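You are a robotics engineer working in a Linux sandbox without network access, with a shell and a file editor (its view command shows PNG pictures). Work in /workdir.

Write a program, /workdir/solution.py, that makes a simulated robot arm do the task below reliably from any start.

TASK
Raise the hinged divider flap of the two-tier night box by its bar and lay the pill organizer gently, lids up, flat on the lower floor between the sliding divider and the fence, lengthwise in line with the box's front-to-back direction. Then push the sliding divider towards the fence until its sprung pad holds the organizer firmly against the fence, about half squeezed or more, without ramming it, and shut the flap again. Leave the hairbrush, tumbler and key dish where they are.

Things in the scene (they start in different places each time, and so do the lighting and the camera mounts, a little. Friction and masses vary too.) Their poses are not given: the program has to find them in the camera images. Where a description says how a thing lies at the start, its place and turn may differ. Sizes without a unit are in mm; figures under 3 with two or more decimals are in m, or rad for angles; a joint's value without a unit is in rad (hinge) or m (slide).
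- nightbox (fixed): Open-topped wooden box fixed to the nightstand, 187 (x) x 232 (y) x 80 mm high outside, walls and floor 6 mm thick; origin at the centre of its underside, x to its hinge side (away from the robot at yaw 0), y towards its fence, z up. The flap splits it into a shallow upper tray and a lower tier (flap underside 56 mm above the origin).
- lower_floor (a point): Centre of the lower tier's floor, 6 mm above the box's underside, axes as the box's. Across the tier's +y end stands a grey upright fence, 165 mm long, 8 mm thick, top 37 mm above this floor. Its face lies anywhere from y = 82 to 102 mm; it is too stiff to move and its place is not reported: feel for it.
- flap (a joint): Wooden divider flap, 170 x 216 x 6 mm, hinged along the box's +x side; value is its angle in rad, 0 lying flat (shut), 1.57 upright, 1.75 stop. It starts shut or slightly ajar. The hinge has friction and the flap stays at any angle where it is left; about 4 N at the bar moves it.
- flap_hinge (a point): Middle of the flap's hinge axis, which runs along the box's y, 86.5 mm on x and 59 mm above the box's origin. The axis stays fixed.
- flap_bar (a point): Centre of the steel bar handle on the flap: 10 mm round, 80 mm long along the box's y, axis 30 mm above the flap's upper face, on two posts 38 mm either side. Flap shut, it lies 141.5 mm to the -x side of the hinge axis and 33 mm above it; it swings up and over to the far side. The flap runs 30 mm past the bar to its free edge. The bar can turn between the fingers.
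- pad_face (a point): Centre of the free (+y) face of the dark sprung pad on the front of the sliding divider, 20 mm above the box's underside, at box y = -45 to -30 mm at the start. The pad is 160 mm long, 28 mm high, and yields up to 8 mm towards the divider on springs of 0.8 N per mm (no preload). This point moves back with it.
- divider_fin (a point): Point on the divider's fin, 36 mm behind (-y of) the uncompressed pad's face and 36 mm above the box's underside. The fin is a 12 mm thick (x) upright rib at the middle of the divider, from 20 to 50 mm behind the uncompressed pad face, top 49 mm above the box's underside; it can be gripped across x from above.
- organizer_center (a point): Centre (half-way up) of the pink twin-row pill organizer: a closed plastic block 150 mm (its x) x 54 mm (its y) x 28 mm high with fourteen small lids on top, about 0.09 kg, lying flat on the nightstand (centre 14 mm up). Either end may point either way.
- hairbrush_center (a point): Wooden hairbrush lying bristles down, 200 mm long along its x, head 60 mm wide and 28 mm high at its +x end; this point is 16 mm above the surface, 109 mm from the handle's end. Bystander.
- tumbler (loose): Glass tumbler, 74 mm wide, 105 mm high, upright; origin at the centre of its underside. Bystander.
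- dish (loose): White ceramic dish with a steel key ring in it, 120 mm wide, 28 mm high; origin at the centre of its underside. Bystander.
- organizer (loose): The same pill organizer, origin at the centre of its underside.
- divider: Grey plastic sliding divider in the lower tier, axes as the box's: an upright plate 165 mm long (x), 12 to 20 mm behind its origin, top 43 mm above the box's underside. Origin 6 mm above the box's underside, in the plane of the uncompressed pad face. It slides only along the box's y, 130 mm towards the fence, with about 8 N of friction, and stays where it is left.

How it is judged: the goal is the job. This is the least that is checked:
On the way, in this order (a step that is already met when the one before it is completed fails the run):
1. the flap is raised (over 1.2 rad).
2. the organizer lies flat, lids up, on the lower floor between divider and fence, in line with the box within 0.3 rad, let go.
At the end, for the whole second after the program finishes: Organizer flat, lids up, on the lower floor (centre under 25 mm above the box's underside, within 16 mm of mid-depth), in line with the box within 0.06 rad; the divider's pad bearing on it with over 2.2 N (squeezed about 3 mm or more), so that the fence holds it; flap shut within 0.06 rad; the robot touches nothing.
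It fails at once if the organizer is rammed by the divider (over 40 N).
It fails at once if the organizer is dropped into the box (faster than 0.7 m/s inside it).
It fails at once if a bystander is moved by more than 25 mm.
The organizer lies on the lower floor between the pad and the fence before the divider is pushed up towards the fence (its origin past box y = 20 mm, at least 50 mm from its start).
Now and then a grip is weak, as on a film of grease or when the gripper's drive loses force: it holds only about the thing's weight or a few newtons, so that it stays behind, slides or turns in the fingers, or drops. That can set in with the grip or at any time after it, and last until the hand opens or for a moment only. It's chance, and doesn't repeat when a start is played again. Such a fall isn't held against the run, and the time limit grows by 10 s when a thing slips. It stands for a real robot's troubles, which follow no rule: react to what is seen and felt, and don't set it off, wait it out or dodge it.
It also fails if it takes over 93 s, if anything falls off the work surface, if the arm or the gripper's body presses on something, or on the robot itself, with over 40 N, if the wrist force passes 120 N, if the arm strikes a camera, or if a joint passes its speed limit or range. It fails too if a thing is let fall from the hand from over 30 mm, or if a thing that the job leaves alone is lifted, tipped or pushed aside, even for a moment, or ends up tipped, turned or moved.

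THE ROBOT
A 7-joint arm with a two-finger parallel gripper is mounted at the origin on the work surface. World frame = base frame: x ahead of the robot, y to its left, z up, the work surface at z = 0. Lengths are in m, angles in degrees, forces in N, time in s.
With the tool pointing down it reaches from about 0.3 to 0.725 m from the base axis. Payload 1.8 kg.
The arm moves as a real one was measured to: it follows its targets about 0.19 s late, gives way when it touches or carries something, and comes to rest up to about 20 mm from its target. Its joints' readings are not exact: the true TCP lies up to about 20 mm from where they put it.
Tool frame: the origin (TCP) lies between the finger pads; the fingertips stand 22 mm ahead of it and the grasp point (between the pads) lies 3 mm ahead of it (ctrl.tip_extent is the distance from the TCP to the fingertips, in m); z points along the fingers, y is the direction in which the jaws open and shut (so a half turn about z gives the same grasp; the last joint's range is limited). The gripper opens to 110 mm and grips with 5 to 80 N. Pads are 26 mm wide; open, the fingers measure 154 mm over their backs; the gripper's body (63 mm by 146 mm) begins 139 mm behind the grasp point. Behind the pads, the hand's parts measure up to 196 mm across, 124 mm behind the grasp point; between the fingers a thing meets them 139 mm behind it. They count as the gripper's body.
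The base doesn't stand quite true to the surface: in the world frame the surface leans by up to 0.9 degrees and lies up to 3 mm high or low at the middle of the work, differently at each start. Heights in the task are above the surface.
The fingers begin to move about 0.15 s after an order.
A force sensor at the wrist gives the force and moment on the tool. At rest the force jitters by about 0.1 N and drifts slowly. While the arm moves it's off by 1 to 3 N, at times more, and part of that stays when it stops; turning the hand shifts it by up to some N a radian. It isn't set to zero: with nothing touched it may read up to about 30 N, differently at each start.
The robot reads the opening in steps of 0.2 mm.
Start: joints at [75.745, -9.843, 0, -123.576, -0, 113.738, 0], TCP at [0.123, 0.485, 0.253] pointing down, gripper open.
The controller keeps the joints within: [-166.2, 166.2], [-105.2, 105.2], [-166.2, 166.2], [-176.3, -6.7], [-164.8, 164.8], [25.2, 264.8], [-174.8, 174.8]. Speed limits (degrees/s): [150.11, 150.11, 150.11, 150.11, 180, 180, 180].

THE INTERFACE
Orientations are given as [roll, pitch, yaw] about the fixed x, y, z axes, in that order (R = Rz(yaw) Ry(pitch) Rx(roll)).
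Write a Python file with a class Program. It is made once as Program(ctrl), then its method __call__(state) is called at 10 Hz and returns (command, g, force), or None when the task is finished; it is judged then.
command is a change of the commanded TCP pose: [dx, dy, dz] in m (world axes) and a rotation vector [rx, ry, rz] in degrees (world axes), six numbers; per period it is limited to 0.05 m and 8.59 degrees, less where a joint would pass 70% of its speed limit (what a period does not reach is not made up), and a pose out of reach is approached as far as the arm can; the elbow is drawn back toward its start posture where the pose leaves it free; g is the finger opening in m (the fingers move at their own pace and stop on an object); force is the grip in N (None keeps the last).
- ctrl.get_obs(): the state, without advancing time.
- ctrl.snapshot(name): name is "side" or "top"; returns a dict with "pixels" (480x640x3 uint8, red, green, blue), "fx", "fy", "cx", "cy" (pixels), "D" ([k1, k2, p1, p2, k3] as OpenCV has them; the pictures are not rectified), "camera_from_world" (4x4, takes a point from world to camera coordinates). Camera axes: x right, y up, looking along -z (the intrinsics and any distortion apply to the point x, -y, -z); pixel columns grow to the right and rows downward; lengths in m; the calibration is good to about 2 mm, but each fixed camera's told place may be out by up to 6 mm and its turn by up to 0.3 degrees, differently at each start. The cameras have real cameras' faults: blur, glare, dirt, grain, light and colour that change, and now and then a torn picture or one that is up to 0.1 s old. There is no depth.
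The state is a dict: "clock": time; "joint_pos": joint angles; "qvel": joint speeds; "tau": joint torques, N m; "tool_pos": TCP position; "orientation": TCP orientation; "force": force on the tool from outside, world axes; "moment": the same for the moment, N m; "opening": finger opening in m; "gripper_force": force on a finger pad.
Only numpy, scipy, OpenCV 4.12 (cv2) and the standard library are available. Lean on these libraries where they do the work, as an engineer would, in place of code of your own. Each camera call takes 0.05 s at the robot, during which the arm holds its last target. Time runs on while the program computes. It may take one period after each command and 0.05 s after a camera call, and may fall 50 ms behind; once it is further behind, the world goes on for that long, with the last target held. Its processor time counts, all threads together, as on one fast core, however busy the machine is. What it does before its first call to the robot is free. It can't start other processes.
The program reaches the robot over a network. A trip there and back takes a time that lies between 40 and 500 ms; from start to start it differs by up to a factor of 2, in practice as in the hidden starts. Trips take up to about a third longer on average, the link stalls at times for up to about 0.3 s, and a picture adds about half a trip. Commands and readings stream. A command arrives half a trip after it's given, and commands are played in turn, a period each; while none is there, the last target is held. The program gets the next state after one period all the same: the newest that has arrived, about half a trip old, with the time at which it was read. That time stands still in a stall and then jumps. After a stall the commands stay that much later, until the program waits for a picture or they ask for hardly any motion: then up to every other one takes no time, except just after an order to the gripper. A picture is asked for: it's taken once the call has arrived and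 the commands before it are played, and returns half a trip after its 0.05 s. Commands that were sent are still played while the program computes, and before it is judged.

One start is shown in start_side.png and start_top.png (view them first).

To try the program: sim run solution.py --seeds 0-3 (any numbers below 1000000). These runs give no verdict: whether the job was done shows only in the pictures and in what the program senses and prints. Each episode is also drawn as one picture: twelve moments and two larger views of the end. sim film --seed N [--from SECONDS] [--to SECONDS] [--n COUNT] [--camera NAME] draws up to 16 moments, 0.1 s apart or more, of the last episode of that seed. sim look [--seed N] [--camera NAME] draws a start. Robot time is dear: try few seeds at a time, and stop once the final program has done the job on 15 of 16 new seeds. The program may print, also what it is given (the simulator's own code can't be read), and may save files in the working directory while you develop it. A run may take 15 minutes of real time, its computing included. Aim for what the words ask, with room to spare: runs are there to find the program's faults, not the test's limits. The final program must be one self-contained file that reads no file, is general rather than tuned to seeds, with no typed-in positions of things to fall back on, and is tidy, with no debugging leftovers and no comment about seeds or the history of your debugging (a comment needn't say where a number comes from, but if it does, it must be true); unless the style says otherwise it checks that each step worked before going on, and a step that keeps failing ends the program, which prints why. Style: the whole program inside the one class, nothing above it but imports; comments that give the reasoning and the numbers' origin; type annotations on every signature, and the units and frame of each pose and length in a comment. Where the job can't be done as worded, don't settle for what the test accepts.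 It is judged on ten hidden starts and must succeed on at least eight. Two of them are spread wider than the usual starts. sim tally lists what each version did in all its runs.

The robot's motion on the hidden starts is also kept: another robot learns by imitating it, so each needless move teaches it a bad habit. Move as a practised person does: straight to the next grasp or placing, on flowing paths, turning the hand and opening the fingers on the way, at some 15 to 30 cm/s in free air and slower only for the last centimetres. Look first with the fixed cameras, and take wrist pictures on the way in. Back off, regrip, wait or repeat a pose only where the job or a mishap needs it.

View /workdir/start_side.png

View /workdir/start_top.png

```bash
cd /workdir; ls -la; sim --help; sim run --help; sim film --help; sim look --help; nproc; python3 -V
```

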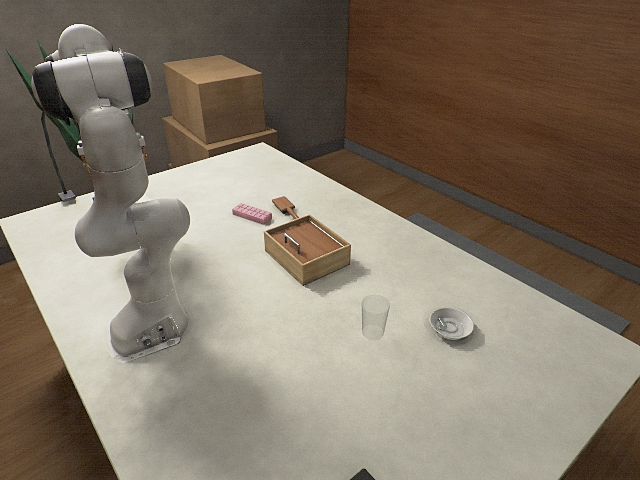

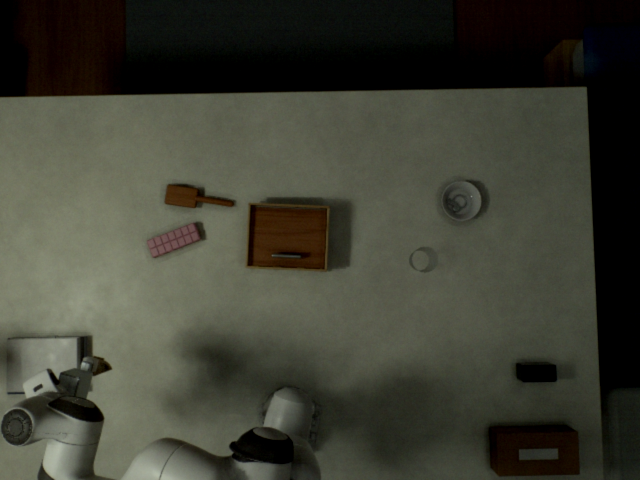

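```text
total 840
drwxr-xr-x  3 agent agent   4096 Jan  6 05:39 .
drwxr-xr-x 23 root  root    4096 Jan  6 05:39 ..
drwxr-xr-x  2 agent agent   4096 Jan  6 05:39 pics
-rw-r--r--  1 agent agent 515697 Jan  1  1970 start_side.png
-rw-r--r--  1 agent agent 328411 Jan  1  1970 start_top.png
usage: sim [-h] {run,look,film,tally} ...

positional arguments:
  {run,look,film,tally}

options:
  -h, --help            show this help message and exit
usage: sim run [-h] [--seeds SEEDS] [--film] program

positional arguments:
  program

options:
  -h, --help     show this help message and exit
  --seeds SEEDS
  --film
usage: sim film [-h] [--seed SEED] [--from START] [--to STOP] [--n N]
                [--camera CAMERA]

options:
  -h, --help       show this help message and exit
  --seed SEED
  --from START
  --to STOP
  --n N
  --camera CAMERA
usage: sim look [-h] [--seed SEED] [--camera CAMERA]

options:
  -h, --help       show this help message and exit
  --seed SEED
  --camera CAMERA
4
Python 3.13.15
```

```bash
cd /workdir; mkdir -p data; cat > grab.py <<'E'
import numpy as np, pickle, time, os
class Program:
    def __init__(s, ctrl):
        s.c=ctrl; s.n=0
        print([a for a in dir(ctrl) if not a.startswith('_')], ctrl.tip_extent)
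    def __call__(s, st):
        d={'st':st}
        for n in ('top','side'):
            d[n]=[]
            for i in range(3):
                d[n].append(s.c.snapshot(n)); print(s.c.get_obs()['clock'])
        print(st)
        print({k:v for k,v in d['top'][0].items() if k!='pixels'})
        print({k:v for k,v in d['side'][0].items() if k!='pixels'})
        f='/workdir/data/g_%d.pkl'%int(abs(d['top'][0]['camera_from_world'][0][3])*1e8)
        print(f)
        pickle.dump(d,open(f,'wb'))
        return None
E
time sim run grab.py --seeds 0-11 > grab.log; head -60 grab.log; grep -E "pkl|seed" grab.log; ls data pics
```

```text
seed 0: ran (1.97 s)
  peaks (forces smoothed over 0.04 s; joint_speed as a share of its limit): {'wrist_N': 0.05, 'joint_speed': 0.0}
  printed:
    ['PlanningError', 'get_obs', 'snapshot', 'tip_extent'] 0.022
    0.0917
    0.2083
    0.3167
    0.425
    0.5417
    0.6583
    {'clock': 0.0, 'joint_pos': array([ 7.57449428e+01, -9.64798205e+00,  1.79710388e-04, -1.23616834e+02,
           -1.42558875e-05,  1.13750546e+02,  1.85726607e-04]), 'qvel': array([-0.11235047, -0.05991331, -0.09801427, -0.02935228,  0.05453845,
            0.18458402,  0.02229003]), 'tau': array([ -0.08183502, -27.85916259,  -0.23698591,  25.34591725,
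             0.74125483,   2.62923288,   0.04567144]), 'tool_pos': array([0.12300242, 0.48414991, 0.25111371]), 'orientation': array([179.99995615,   0.21830594,  75.74493988]), 'force': array([ 3.02805944,  5.57989657, -9.33101451]), 'moment': array([ 0.15226598, -0.18954078, -0.0657665 ]), 'gripper_force': 0.0, 'opening': 0.1104}
    {'fx': 611.5733333333333, 'fy': 611.1466666666666, 'cx': 318.53999999999996, 'cy': 244.51333333333332, 'D': array([0., 0., 0., 0., 0.]), 'camera_from_world': array([[ 0.01112224, -0.99990095, -0.00862519, -0.09529625],
           [ 0.99824733,  0.01060161,  0.05822263, -0.49510508],
           [-0.05812542, -0.00925764,  0.99826636, -1.78127352],
           [ 0.        ,  0.        ,  0.        ,  1.        ]])}
    {'fx': 457.75333333333333, 'fy': 457.75333333333333, 'cx': 319.5, 'cy': 239.5, 'D': array([-0.,  0.,  0.,  0.,  0.]), 'camera_from_world': array([[ 0.77340304, -0.6336656 , -0.01776638, -0.43830111],
           [ 0.37004962,  0.42854353,  0.82426556, -0.21629727],
           [-0.51469507, -0.64406393,  0.56592459, -1.28882037],
           [ 0.        ,  0.        ,  0.        ,  1.        ]])}
    /workdir/data/g_9529624.pkl
seed 1: ran (1.97 s)
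  peaks (forces smoothed over 0.04 s; joint_speed as a share of its limit): {'wrist_N': 0.03, 'joint_speed': 0.0}
  printed:
    ['PlanningError', 'get_obs', 'snapshot', 'tip_extent'] 0.022
    0.0917
    0.2083
    0.3167
    0.4333
    0.5417
    0.65
    {'clock': 0.0, 'joint_pos': array([ 7.57450481e+01, -9.64528785e+00,  1.89058067e-05, -1.23615577e+02,
            1.71162595e-05,  1.13750931e+02, -4.84377875e-05]), 'qvel': array([-0.08799457, -0.01967159,  0.13217945,  0.07473386,  0.07916859,
            0.08420659,  0.04800897]), 'tau': array([ -0.34637488, -27.49791816,  -0.53911215,  25.44873181,
             0.74549885,   2.67464265,   0.0449868 ]), 'tool_pos': array([0.12300449, 0.48415689, 0.25110114]), 'orientation': array([-179.99998734,    0.21935823,   75.7451083 ]), 'force': array([ 0.7646237 , -5.49061895, -2.41074583]), 'moment': array([-0.06225602,  0.00858265, -0.05595762]), 'gripper_force': 0.0, 'opening': 0.1104}
    {'fx': 611.5733333333333, 'fy': 611.1466666666666, 'cx': 318.53999999999996, 'cy': 244.51333333333332, 'D': array([0., 0., 0., 0., 0.]), 'camera_from_world': array([[ 0.01452339, -0.9997647 ,  0.0161127 , -0.10406975],
           [ 0.99872302,  0.01528432,  0.04815305, -0.49726739],
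           [-0.04838799,  0.01539278,  0.99871   , -1.76313164],
           [ 0.        ,  0.        ,  0.        ,  1.        ]])}
    {'fx': 457.75333333333333, 'fy': 457.75333333333333, 'cx': 319.5, 'cy': 239.5, 'D': array([-0.,  0.,  0.,  0.,  0.]), 'camera_from_world': array([[ 0.7911944 , -0.61137152, -0.01537177, -0.43157083],
           [ 0.36127683,  0.44696334,  0.81835373, -0.21525647],
           [-0.49344755, -0.65303035,  0.57450925, -1.28901469],
           [ 0.        ,  0.        ,  0.        ,  1.        ]])}
    /workdir/data/g_10406974.pkl
seed 2: ran (2.13 s)
  peaks (forces smoothed over 0.04 s; joint_speed as a share of its limit): {'wrist_N': 0.06, 'joint_speed': 0.0}
  printed:
    ['PlanningError', 'get_obs', 'snapshot', 'tip_extent'] 0.022
    0.1167
    0.25
    0.3833
    0.525
    0.6583
    0.8
    {'clock': 0.0, 'joint_pos': array([ 7.57451933e+01, -9.64838030e+00,  1.03438659e-04, -1.23617104e+02,
           -9.74393432e-05,  1.13751000e+02,  2.77523749e-05]), 'qvel': array([ 0.06729055,  0.05728245,  0.0747372 , -0.0926756 ,  0.04309676,
            0.02739825,  0.01863632]), 'tau': array([-1.75742081e-02, -2.79349929e+01, -1.81142817e-01,  2.53266092e+01,
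            7.49640528e-01,  2.62171271e+00,  2.50275408e-02]), 'tool_pos': array([0.1230016 , 0.4841514 , 0.25111565]), 'orientation': array([179.99989352,   0.21772293,  75.74530669]), 'force': array([-0.22854616, -1.95155946, -8.05316959]), 'moment': array([ 0.05812551,  0.11952522, -0.03195448]), 'gripper_force': 0.0, 'opening': 0.1104}
seed 0: ran (1.97 s)
    /workdir/data/g_9529624.pkl
seed 1: ran (1.97 s)
    /workdir/data/g_10406974.pkl
seed 2: ran (2.13 s)
    /workdir/data/g_6310353.pkl
seed 3: ran (2.03 s)
    /workdir/data/g_10521241.pkl
seed 4: ran (1.97 s)
    /workdir/data/g_8481985.pkl
seed 5: ran (2.09 s)
    /workdir/data/g_9627500.pkl
seed 6: ran (1.99 s)
    /workdir/data/g_11118595.pkl
seed 7: ran (2.16 s)
    /workdir/data/g_8695935.pkl
seed 8: ran (2.14 s)
    /workdir/data/g_9947992.pkl
seed 9: ran (2.14 s)
    /workdir/data/g_8474178.pkl
seed 10: ran (2.01 s)
    /workdir/data/g_4393154.pkl
seed 11: ran (1.97 s)
    /workdir/data/g_6971656.pkl
data:
g_10406974.pkl
g_10521241.pkl
g_11118595.pkl
g_4393154.pkl
g_6310353.pkl
g_6971656.pkl
g_8474178.pkl
g_8481985.pkl
g_8695935.pkl
g_9529624.pkl
g_9627500.pkl
g_9947992.pkl

pics:

real	0m17.087s
user	0m0.024s
sys	0m0.027s
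```

```bash
cd /workdir; i=0; for f in $(grep -o "/workdir/data/.*pkl" grab.log); do cp $f data/s$i.pkl; rm -f $f; i=$((i+1)); done
cat > mont.py <<'E'
import pickle,cv2,numpy as np
for n in('top','side'):
    ims=[pickle.load(open(f'data/s{i}.pkl','rb'))[n][0]['pixels'][:,:,::-1] for i in range(12)]
    cv2.imwrite(f'pics/m_{n}.png',np.vstack([np.hstack(ims[r*3:r*3+3]) for r in range(4)]))
E
python3 mont.py; sim tally
```

View /workdir/pics/m_top.png

View /workdir/pics/m_side.png

```text
version 1, grab.py: 12 runs, on seeds 0-11; peak wrist force 0 N, highest fall 0 mm, largest shift of a thing to be left alone 0 mm
The program as it stands hasn't run.
```

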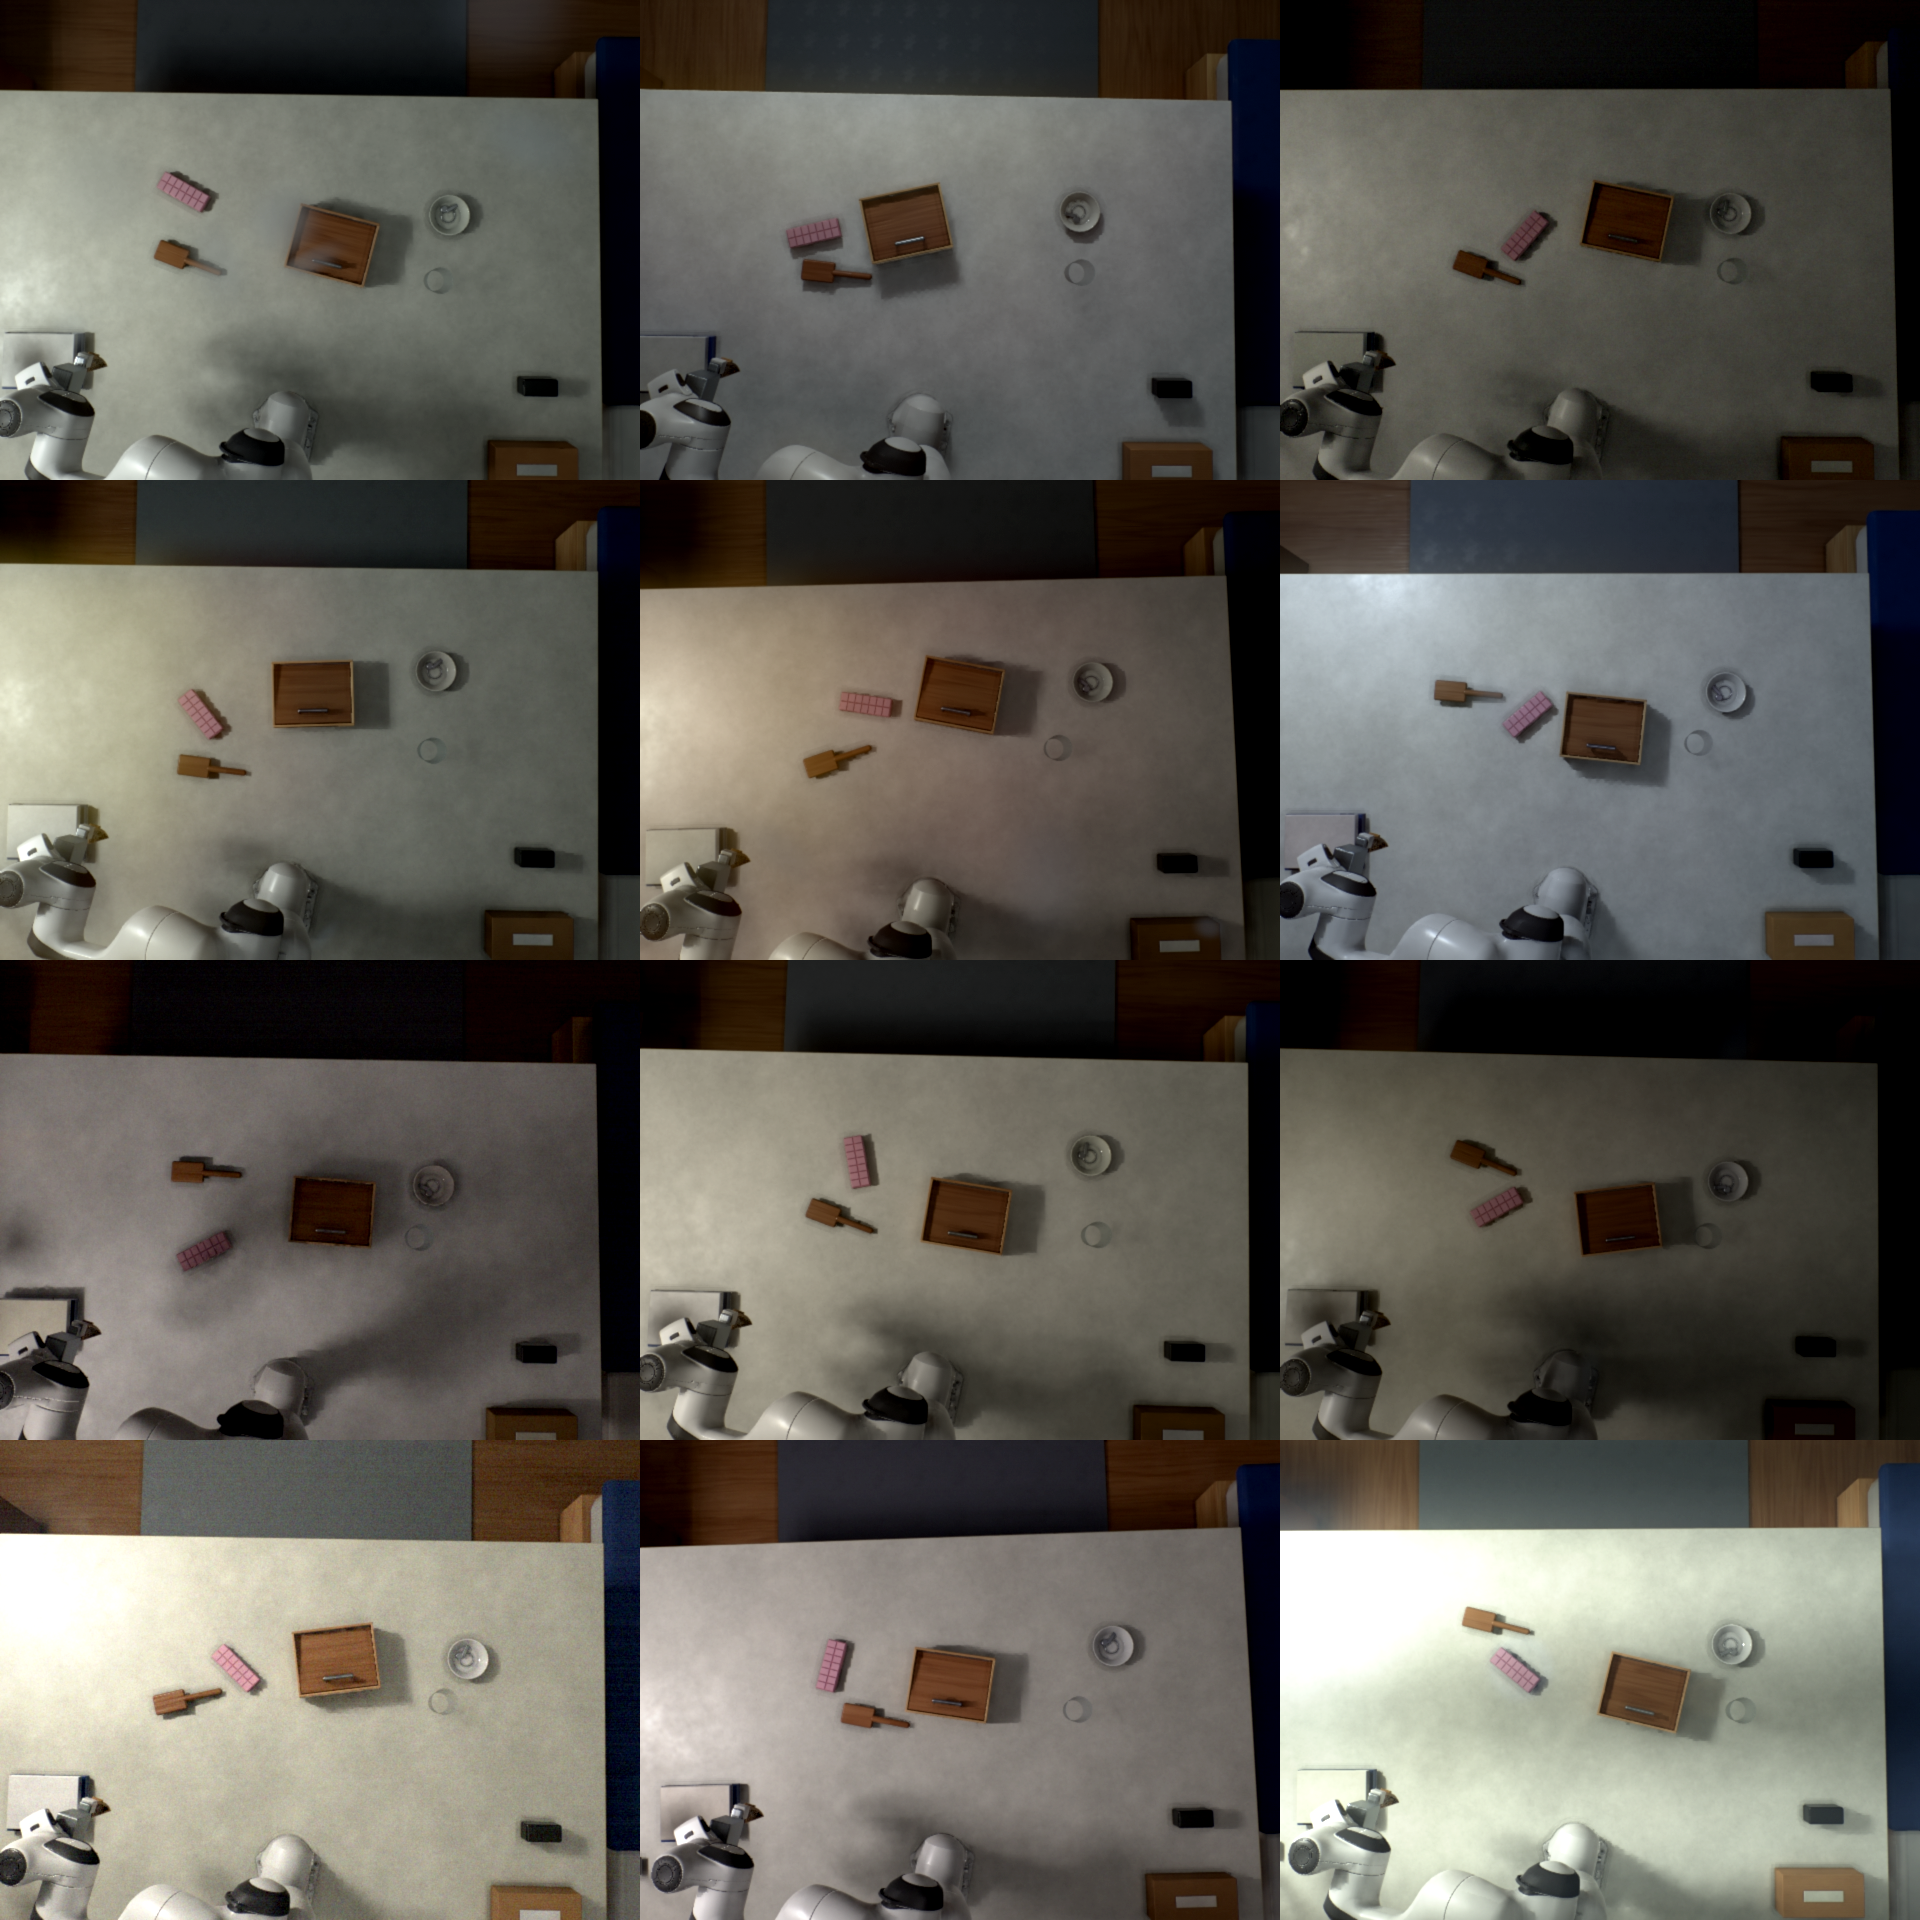

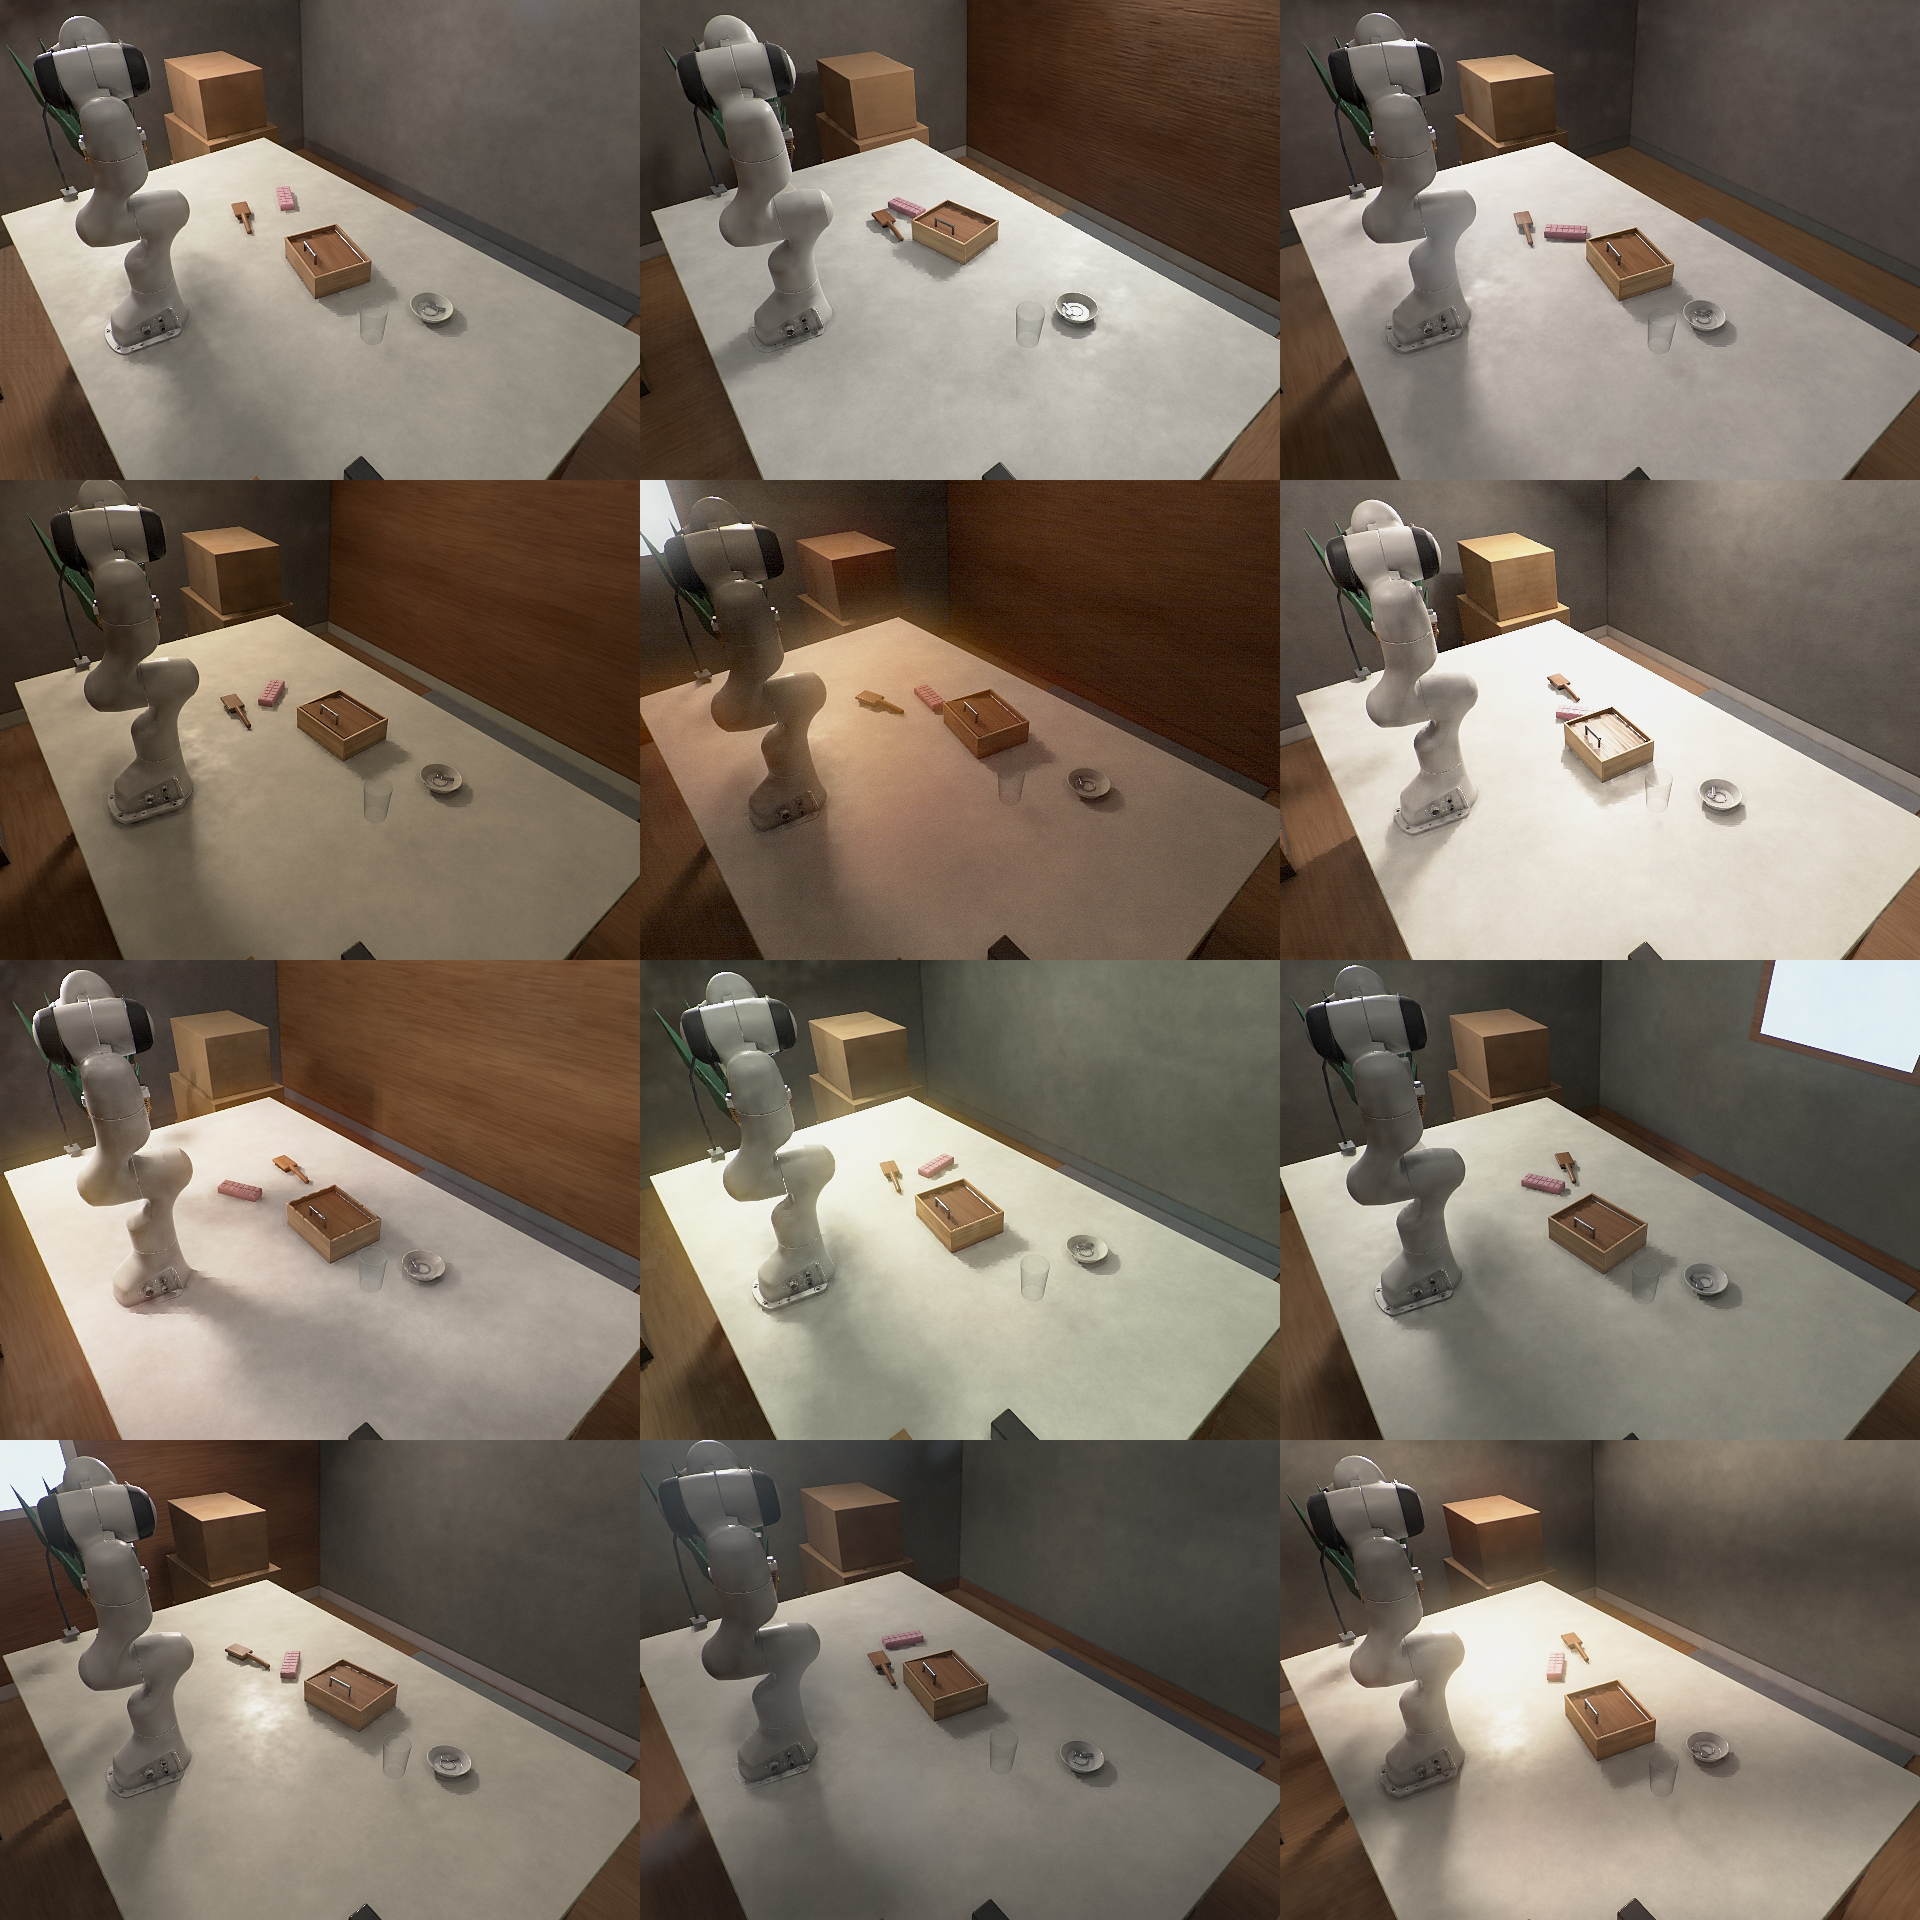

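```bash
cd /workdir; cat > util.py <<'E'
import pickle,cv2,numpy as np
def proj(s,P):
    P=np.atleast_2d(P); c=P@s['camera_from_world'][:3,:3].T+s['camera_from_world'][:3,3]
    return np.c_[s['cx']+s['fx']*c[:,0]/-c[:,2], s['cy']+s['fy']*c[:,1]/c[:,2]]
def crop(s,P,w,h,k,gam=True):
    u,v=proj(s,P)[0].round().astype(int)
    im=cv2.copyMakeBorder(s['pixels'][:,:,::-1],200,200,200,200,0)
    c=im[v-h//2+200:v+h//2+200,u-w//2+200:u+w//2+200].astype(float)
    if gam: c=255*np.clip(c/np.percentile(c,98),0,1)**0.7
    return cv2.resize(c.astype(np.uint8),None,fx=k,fy=k,interpolation=cv2.INTER_CUBIC),(u-w//2,v-h//2)
def grid(ims,n):
    ims=list(ims)
    while len(ims)%n: ims.append(ims[0]*0)
    return np.vstack([np.hstack(ims[i:i+n]) for i in range(0,len(ims),n)])
E
python3 -c "
from util import *
ims=[]
for i in (0,5,6,8):
    d=pickle.load(open(f'data/s{i}.pkl','rb'))
    ims+=[crop(d[n][0],[.55,0,.05],220,130,4)[0] for n in ('top','side')]
cv2.imwrite('pics/z.png',grid(ims,2))
"; sim look --seed 0 --camera foo
```

View /workdir/pics/z.png

```text
refused: cameras: side, top
```

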